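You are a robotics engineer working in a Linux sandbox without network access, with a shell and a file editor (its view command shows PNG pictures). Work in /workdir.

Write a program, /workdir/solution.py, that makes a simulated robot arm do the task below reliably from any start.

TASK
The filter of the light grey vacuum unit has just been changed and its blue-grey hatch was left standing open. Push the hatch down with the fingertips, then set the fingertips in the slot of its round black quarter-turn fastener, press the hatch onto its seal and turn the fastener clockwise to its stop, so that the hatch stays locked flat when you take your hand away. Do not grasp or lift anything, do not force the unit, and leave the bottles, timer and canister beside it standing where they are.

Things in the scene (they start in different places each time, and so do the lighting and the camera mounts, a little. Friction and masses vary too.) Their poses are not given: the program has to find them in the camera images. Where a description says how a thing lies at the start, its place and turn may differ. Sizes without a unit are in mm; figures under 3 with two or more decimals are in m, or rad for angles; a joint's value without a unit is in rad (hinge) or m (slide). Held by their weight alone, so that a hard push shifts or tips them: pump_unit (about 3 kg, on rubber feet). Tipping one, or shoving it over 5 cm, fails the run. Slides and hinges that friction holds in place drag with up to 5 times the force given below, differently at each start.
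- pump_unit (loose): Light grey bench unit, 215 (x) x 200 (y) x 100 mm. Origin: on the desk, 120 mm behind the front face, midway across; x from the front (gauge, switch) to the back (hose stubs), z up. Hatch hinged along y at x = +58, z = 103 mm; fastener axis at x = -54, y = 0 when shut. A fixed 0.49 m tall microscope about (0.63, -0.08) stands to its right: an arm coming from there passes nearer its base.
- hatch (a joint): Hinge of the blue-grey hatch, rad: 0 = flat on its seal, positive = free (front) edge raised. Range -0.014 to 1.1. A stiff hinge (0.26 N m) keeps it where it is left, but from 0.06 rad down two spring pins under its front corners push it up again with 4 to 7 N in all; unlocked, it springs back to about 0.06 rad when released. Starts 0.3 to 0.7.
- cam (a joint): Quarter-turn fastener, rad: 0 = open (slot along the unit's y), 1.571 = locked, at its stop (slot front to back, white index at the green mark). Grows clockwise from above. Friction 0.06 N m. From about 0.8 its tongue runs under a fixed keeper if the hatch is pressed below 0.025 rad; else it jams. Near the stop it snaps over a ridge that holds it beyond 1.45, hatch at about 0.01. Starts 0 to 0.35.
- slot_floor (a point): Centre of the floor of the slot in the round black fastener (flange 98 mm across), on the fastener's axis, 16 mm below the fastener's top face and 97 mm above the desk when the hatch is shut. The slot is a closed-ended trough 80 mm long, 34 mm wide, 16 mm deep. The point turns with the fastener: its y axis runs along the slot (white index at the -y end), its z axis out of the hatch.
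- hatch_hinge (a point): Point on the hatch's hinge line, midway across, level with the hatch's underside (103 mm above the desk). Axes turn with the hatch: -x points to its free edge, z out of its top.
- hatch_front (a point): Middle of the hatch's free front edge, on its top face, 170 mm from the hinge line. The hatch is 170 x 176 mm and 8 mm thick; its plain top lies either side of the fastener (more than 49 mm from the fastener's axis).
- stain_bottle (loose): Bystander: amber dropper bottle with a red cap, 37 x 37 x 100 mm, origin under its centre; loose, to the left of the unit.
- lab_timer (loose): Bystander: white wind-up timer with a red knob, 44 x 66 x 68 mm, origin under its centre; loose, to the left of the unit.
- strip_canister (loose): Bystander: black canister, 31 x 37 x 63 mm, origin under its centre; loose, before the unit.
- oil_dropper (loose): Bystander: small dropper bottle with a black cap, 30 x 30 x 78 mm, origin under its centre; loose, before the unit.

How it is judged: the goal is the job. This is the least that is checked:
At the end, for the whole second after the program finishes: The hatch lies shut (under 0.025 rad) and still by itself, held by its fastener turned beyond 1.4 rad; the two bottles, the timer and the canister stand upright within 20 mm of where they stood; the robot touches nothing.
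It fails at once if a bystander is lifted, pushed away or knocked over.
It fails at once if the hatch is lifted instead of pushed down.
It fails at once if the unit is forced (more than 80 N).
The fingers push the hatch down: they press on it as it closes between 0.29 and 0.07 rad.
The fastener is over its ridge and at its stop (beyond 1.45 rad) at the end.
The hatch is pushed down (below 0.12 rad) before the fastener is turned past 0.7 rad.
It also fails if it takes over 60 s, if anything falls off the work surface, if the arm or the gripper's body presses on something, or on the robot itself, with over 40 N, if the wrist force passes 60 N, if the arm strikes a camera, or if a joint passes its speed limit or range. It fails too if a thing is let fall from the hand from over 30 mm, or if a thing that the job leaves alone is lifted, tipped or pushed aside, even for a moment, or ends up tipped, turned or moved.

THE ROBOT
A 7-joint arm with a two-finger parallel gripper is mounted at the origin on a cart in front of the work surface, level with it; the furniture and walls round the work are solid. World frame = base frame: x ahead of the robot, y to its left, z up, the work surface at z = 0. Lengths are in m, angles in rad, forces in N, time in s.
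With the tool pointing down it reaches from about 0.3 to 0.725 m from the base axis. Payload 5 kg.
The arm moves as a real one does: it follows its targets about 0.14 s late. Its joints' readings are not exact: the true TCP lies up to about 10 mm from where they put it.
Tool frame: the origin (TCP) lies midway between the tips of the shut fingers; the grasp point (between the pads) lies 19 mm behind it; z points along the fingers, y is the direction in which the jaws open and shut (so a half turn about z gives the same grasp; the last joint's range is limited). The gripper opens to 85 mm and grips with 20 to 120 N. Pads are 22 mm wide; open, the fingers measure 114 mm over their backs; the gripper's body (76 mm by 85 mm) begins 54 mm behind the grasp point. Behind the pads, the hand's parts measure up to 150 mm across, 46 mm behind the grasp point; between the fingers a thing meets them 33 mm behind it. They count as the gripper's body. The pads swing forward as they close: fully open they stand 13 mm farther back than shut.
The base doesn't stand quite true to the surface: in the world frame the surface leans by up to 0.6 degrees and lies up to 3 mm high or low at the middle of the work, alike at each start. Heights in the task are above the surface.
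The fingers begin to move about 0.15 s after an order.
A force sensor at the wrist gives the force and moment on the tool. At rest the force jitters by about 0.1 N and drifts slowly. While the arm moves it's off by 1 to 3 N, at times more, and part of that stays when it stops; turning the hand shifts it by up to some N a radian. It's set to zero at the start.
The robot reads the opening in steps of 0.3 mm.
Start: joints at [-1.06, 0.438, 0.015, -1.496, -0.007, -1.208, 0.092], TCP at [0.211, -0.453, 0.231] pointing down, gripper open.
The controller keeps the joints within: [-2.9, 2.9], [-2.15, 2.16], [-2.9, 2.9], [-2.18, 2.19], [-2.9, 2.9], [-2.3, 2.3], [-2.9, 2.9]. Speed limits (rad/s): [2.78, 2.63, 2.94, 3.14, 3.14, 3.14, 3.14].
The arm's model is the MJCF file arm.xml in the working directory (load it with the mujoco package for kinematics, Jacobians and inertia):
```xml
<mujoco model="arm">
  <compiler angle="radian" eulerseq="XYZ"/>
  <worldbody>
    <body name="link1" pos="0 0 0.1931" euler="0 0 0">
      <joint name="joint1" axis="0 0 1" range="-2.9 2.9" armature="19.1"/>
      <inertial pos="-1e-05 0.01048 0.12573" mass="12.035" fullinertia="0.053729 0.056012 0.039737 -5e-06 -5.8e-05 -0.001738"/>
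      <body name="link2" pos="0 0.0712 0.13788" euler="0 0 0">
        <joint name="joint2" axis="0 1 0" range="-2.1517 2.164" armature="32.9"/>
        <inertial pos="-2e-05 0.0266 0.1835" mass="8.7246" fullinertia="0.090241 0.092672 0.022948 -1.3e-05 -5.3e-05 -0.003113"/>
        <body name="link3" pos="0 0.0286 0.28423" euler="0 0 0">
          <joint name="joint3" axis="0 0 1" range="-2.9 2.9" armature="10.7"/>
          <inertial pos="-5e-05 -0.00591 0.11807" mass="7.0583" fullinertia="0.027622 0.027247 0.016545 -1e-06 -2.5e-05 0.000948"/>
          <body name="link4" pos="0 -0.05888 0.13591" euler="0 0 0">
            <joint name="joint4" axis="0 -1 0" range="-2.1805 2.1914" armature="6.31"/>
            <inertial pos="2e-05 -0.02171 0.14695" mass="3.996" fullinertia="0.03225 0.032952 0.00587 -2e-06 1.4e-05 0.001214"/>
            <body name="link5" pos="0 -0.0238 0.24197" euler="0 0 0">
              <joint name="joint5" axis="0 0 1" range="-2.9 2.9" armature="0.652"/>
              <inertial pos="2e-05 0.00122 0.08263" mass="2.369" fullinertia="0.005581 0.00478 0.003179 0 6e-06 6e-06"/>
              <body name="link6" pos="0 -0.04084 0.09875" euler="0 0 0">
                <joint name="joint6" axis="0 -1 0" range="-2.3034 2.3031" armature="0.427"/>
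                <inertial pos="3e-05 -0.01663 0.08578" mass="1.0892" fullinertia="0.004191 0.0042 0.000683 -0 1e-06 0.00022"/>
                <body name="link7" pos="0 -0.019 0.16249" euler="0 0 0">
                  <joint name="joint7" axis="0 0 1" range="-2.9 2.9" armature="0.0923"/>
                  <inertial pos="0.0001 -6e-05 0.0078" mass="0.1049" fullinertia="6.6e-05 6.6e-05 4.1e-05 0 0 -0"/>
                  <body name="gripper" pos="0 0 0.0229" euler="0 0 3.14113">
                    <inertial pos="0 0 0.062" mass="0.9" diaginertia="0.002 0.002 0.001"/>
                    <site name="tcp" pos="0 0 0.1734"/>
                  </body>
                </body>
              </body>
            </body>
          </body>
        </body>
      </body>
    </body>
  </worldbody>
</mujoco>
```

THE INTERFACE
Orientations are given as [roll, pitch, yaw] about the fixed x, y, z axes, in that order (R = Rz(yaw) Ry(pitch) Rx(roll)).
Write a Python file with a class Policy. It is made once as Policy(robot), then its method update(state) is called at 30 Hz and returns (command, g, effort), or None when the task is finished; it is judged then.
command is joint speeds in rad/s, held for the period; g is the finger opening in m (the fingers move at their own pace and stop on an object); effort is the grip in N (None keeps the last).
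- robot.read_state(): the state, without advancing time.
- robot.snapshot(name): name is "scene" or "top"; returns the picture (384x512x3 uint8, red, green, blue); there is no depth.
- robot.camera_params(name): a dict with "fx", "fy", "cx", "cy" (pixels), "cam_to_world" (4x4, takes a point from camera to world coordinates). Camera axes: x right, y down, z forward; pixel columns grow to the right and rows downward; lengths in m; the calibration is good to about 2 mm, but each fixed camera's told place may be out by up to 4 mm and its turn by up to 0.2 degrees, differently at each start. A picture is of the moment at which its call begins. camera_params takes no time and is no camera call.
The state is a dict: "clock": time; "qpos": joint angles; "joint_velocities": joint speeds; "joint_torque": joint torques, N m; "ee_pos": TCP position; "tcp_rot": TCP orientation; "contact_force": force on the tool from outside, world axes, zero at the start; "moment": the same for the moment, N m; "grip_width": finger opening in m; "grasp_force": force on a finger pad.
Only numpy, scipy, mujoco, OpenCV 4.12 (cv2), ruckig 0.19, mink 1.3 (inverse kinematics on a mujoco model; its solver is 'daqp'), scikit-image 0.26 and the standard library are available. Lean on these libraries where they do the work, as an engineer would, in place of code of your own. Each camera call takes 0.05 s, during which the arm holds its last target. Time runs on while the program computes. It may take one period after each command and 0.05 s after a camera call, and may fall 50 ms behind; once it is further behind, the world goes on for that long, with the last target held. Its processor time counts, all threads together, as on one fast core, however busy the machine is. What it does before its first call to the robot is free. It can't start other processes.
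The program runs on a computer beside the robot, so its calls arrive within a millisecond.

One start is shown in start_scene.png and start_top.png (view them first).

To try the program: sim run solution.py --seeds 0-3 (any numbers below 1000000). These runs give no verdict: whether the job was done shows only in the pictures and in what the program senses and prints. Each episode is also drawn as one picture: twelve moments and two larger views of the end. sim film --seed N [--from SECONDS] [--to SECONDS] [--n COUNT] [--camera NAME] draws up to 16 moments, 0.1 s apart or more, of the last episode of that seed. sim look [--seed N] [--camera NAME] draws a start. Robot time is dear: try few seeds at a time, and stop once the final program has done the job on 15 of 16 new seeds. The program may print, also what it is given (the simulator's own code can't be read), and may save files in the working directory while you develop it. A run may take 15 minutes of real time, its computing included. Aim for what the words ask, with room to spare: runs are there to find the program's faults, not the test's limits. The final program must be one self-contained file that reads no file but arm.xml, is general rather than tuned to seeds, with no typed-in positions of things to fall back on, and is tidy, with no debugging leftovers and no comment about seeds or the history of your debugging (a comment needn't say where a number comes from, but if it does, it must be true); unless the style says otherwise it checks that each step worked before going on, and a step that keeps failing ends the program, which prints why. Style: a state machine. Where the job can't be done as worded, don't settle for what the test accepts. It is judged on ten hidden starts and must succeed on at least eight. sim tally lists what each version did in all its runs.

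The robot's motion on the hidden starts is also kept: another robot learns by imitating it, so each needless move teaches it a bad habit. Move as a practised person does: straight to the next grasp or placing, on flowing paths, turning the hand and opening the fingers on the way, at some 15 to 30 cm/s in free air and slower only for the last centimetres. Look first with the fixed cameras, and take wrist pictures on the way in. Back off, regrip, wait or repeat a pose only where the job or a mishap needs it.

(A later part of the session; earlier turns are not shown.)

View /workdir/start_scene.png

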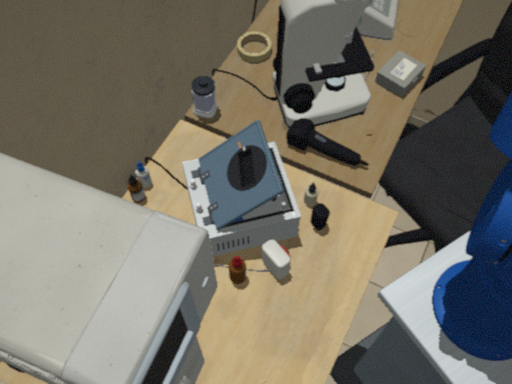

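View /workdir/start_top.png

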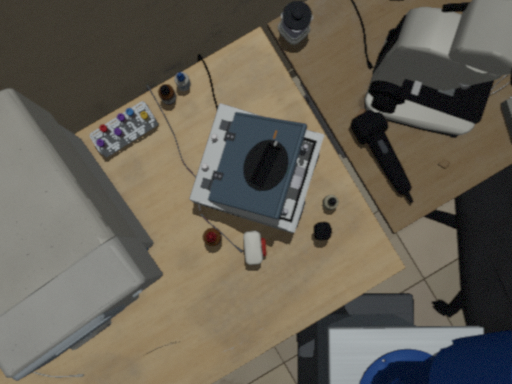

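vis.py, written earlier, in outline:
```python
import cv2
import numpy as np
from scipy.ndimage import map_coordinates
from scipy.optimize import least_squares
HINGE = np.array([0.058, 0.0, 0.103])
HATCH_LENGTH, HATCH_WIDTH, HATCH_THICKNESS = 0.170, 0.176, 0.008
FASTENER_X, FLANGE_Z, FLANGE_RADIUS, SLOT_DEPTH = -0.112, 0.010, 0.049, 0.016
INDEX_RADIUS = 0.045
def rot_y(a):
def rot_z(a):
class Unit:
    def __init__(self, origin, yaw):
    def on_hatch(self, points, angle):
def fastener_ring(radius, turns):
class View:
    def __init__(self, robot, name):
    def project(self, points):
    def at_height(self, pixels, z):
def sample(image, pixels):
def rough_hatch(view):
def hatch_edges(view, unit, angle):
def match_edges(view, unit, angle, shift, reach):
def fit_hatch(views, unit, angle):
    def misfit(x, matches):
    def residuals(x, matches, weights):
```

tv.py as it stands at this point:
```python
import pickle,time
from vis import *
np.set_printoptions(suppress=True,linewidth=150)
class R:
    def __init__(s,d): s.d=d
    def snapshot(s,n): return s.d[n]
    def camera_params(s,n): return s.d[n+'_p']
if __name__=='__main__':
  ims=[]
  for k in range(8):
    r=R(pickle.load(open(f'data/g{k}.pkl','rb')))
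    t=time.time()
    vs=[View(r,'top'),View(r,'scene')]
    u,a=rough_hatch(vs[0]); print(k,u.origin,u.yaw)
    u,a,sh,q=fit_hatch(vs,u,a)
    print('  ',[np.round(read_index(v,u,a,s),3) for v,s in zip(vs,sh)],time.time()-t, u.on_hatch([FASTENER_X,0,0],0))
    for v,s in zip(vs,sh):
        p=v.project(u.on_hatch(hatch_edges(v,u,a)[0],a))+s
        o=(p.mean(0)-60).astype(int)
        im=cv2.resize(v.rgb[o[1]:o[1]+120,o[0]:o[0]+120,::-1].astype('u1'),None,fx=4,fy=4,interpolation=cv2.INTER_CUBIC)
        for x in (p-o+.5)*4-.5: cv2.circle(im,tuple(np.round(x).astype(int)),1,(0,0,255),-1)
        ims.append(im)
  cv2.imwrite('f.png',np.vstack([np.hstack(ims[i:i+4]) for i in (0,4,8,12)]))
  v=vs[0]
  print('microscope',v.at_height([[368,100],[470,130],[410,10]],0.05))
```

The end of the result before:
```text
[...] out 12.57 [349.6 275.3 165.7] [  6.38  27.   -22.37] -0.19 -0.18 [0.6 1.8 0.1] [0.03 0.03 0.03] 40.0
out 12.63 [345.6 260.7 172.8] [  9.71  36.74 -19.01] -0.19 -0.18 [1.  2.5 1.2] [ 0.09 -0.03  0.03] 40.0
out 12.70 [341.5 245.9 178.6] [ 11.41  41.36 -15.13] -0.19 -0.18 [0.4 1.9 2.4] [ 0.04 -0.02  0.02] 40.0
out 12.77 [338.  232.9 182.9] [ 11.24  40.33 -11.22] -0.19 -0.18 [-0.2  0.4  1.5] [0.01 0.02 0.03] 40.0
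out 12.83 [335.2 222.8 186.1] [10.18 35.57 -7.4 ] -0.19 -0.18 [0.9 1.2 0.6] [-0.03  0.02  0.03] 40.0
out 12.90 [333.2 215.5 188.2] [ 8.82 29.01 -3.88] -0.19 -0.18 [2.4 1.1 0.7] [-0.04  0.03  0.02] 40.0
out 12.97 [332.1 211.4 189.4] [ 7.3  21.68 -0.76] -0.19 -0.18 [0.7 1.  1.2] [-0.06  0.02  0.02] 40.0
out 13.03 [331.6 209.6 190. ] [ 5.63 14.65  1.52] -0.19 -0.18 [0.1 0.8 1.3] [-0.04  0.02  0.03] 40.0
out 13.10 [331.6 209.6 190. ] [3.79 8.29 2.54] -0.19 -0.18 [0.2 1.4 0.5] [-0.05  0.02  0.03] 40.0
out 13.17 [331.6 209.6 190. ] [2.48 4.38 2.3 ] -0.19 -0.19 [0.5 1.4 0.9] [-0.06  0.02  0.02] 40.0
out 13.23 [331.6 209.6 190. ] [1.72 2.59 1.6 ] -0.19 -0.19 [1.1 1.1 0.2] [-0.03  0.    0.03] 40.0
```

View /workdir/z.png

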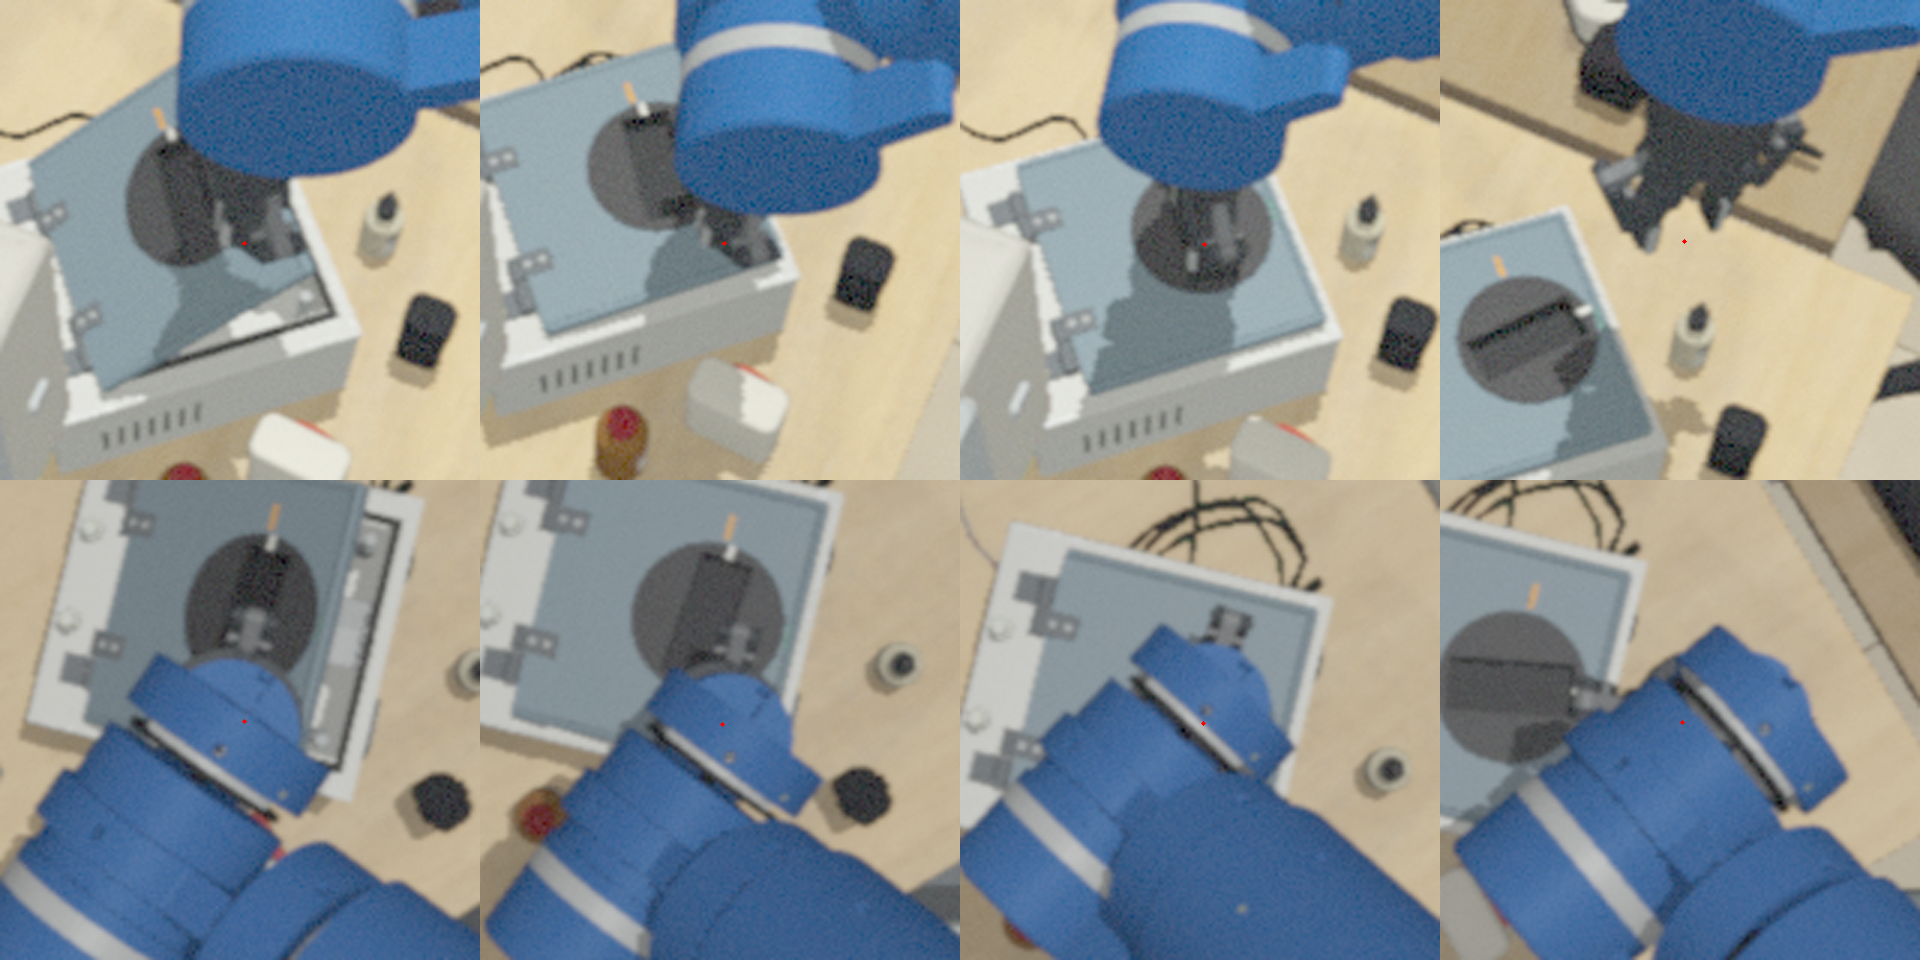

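```bash
cd /workdir; cat > e3.txt <<'E'

import pickle,glob
class Policy:
    def __init__(s,robot):
        s.r=robot; s.arm=Arm(); s.g=s.run(); s.log=[]; s.pics=[]; s.open=0.0; s.tag=''
    def snap(s):
        d={'st':s.r.read_state(),'pose':s.arm.pose}
        for n in ('scene',):
            d[n+'_st']=s.r.read_state();d[n]=s.r.snapshot(n); d[n+'_p']=s.r.camera_params(n)
        s.pics.append(d)
    def update(s,st):
        s.st=st
        p=next(s.g,None)
        if p is None:
            fn=f'data/e{len(glob.glob("data/e*"))}.pkl';print(fn)
            pickle.dump((s.log,s.pics),open(fn,'wb')); return None
        v=s.arm.speeds_to(p); s.log.append((s.tag,st,p.copy(),s.arm.target.q))
        return v,s.open,60
    def run(s):
        s.arm.start(s.st); s.snap()
        for p in glide([s.arm.pose,[.35,-.08,.25,-.8],[.3,.2,.2,-.8],[.25,.27,.06,-.8]],[0,.3,.3,.2,0]): yield p
        for i in range(8): yield p
        for k in range(12):
            s.snap()
            for i in range(6): p=p+[0,0,0,np.pi/66]; yield p
E
cat vis.py mot.py e3.txt > e3.py; sim run e3.py --seeds 0
cat > gm.py <<'E'
import pickle,numpy as np,cv2
from vis import *
from tv import R
from scipy.spatial.transform import Rotation as Ro
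def bar(pts,hw,r):
    a=np.linspace(0,2*np.pi,8,endpoint=False)
    q=np.vstack([np.array(p)+r*np.c_[np.cos(a),np.sin(a)] for p in pts])
    return np.vstack([np.c_[np.full(len(q),x),q] for x in (-hw,hw)])
def parts():
    P0=(30.6,54.9);P1=(56.9,73.3);P2=(25.4,111.6);P3=(7.4,118.1);S=(13.2,60.9)
    L=[bar([P0,P1],13.5,6),bar([P1,P2],6,6),bar([S,P3],19.5,6),bar([P2,P3,(7,130)],13.5,6),bar([(0,125),(0,162.6),(8,162.6),(14,125)],11,0)]
    L+= [p*[1,-1,1] for p in L]
    a=np.linspace(0,2*np.pi,24,endpoint=False)
    L.append(np.vstack([np.c_[37.5*np.cos(a),37.5*np.sin(a),np.full(24,z)] for z in (-11,25)]+[bar([(-33,60),(33,60)],20,9)]))
    return [(p-[0,0,162.6])/1000 for p in L]
def crop(d,L,off=np.zeros(3),K=8,H=30,draw=True):
    v=View(R(d),'scene');st=d.get('scene_st',d['st']);Rm=Ro.from_euler('xyz',st['tcp_rot']).as_matrix()
    o=(v.project(st['ee_pos'])-[H,H+10]).astype(int)
    im=cv2.resize((255*(v.rgb[o[1]:o[1]+2*H,o[0]:o[0]+2*H,::-1]/255.)**.6).astype('u1'),None,fx=K,fy=K,interpolation=cv2.INTER_CUBIC)
    m=np.zeros(im.shape[:2],'u1')
    for p in L: cv2.fillConvexPoly(m,cv2.convexHull(np.round((v.project(p@Rm.T+st['ee_pos']+off)-o+.5)*K-.5).astype('i4')),1)
    if draw: cv2.drawContours(im,cv2.findContours(m,cv2.RETR_LIST,cv2.CHAIN_APPROX_NONE)[0],-1,(0,0,255),1)
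    return im
if __name__=='__main__':
    pics=pickle.load(open('data/e2.pkl','rb'))[1][1:]
    ims=[crop(d,parts()) for d in pics]
    cv2.imwrite('z.png',np.vstack([np.hstack(ims[i:i+4]) for i in (0,4,8)]))
E
python gm.py
```

View /workdir/z.png

```text
seed 0: ran (8.18 s)
  peaks (forces smoothed over 0.04 s; joint_speed as a share of its limit): {'wrist_N': 0.82, 'joint_speed': 0.42}
  printed:
    data/e2.pkl
seed 0 drawn, picture: /workdir/pics/film_11_0.png
1 run
```

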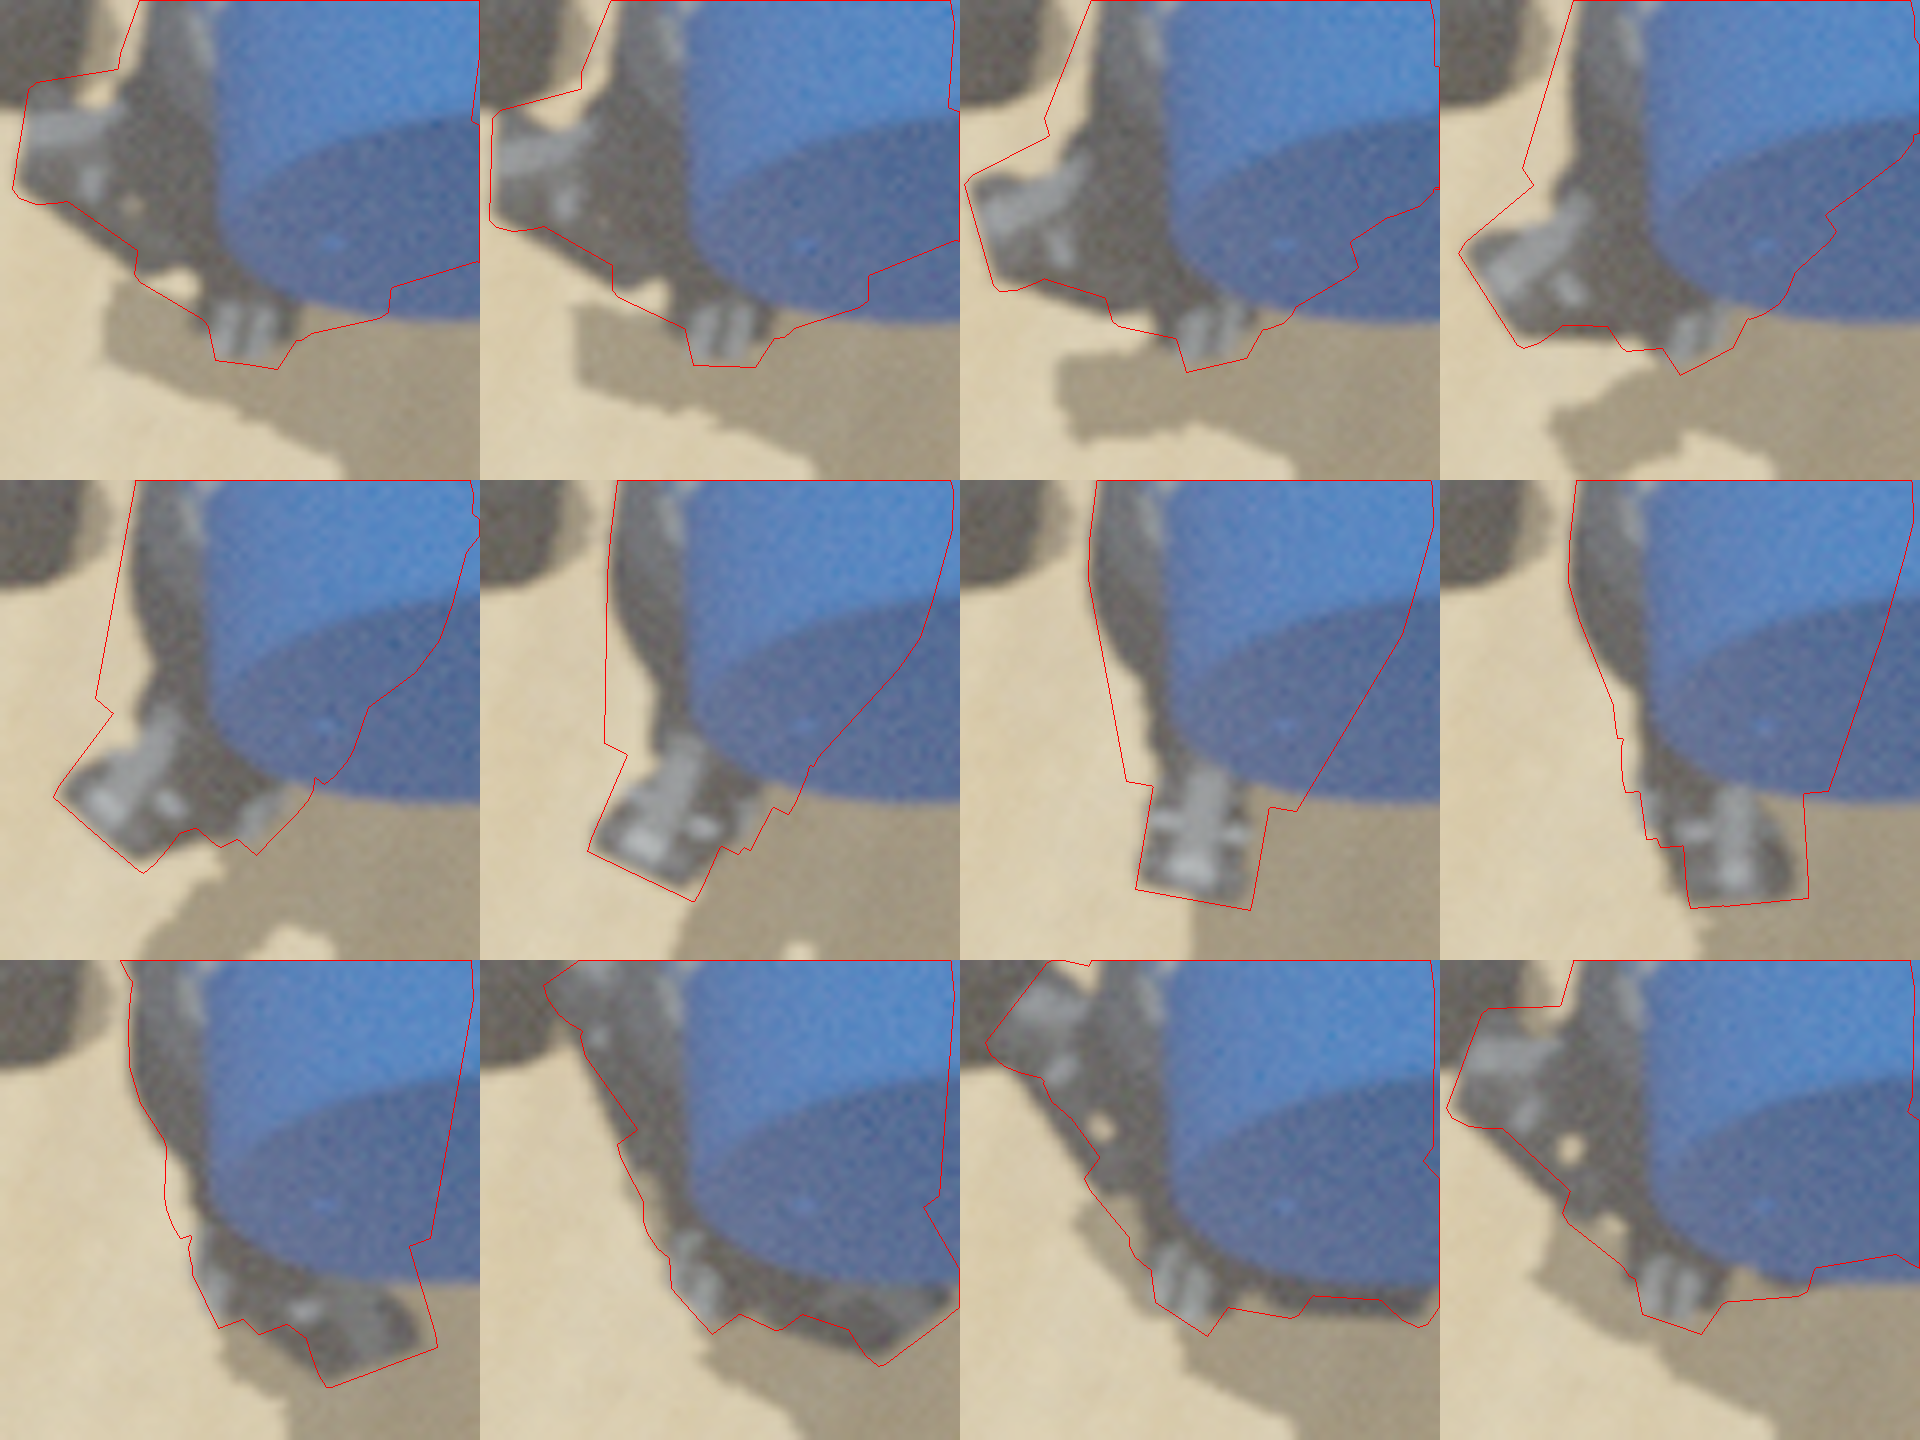

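```bash
cd /workdir; cat > gf.py <<'E'
from gm import *
from scipy.optimize import minimize
np.set_printoptions(suppress=True,linewidth=170,precision=1)
def parts2(x):
    p1y,p1z,cw,cr,p2y,p2z,sw,p3y,p3z,br,bz,wy,ww,pt,pb,fw=x
    P0=(30.6,54.9);P1=(p1y,p1z);P2=(p2y,p2z);P3=(p3y,p3z);S=(13.2,60.9)
    L=[bar([P0,P1],5,6),bar([P1,P2],cw,cr),bar([S,P3],sw,6),bar([(0,125),(0,162.6),(pt,162.6),(pb,125)],11,0),bar([P2,P3,(7,130)],fw,6)]
    L+= [p*[1,-1,1] for p in L]
    a=np.linspace(0,2*np.pi,24,endpoint=False)
    L.append(np.vstack([np.c_[br*np.cos(a),br*np.sin(a),np.full(24,z)] for z in (-11,bz)]))
    L.append(bar([(-wy,0),(wy,0),(-wy,66),(wy,66)],ww,0))
    return [(p-[0,0,162.6])/1000 for p in L]
x0=np.array([56.9,73.3,13.5,6,25.4,111.6,19.5,7.4,118.1,37.5,30,35,16,8,14,7])
if __name__=='__main__':
  pics=pickle.load(open('data/e2.pkl','rb'))[1][1:]
  D=[];K=4;H=34
  for d in pics:
    v=View(R(d),'scene');st=d['scene_st'];Rm=Ro.from_euler('xyz',st['tcp_rot']).as_matrix()
    o=(v.project(st['ee_pos'])-[H,H+10]).astype(int)
    c=cv2.GaussianBlur(v.rgb,(0,0),.6)[o[1]:o[1]+2*H,o[0]:o[0]+2*H]
    ye=c[...,0]-c[...,2]
    bg=cv2.dilate(ye,np.ones((5,5)))
    fg=np.clip(1-ye/np.maximum(bg,25),0,1); fg=np.clip((fg-.5)*1.6+.5,0,1)
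    w=1-cv2.dilate((ye<-25).astype('u1'),np.ones((3,3)))
    w[:20,:16]=0
    D.append((v,st,Rm,o,fg,w))
  def cost(x):
    L=parts2(x[2:]);e=0
    for v,st,Rm,o,fg,w in D:
        m=np.zeros((2*H*K,2*H*K),'u1')
        for p in L: cv2.fillConvexPoly(m,cv2.convexHull(np.round(((v.project(p@Rm.T+st['ee_pos']+np.r_[x[:2],0]/1000)-o+.5)*K-.5)*16).astype('i4')),255,cv2.LINE_8,4)
        m=cv2.GaussianBlur(cv2.resize(m,None,fx=1/K,fy=1/K,interpolation=cv2.INTER_AREA)/255.,(0,0),.6)
        e+=(w*(m-fg)**2).sum()
    return e+.3*((x[2:]-x0)**2).sum()
  r=minimize(cost,np.r_[0,0,x0],method='Powell',options=dict(xtol=.05,ftol=1e-3));print(r.fun,cost(np.r_[0,0,x0]));print(r.x[:2],r.x[2:],x0,sep='\n')
  np.save('gx.npy',r.x[2:])
  L=parts2(r.x[2:])
  ims=[crop(d,L,np.r_[r.x[:2],0]/1000) for d in pics[::3]]
  e0=pickle.load(open('data/e0.pkl','rb'))[1];e1=pickle.load(open('data/e1.pkl','rb'))[1]
  ims+=[crop(d,L,np.array([0,0,dz])) for d,dz in ((e0[1],.007),(e1[1],.005),(e1[2],.005),(e1[4],.005))]
  cv2.imwrite('z.png',np.vstack([np.hstack(ims[i:i+4]) for i in (0,4)]))
E
python gf.py
```

View /workdir/z.png

```text
212.61868670012106 609.3842889751033
[ 2.5 -0.9]
[ 55.6  77.7  11.5   5.6  26.3 113.8  14.7   5.9 117.2  35.8  32.5  33.7  11.5   9.2  13.9   5.9]
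[ 56.9  73.3  13.5   6.   25.4 111.6  19.5   7.4 118.1  37.5  30.   35.   16.    8.   14.    7. ]
```

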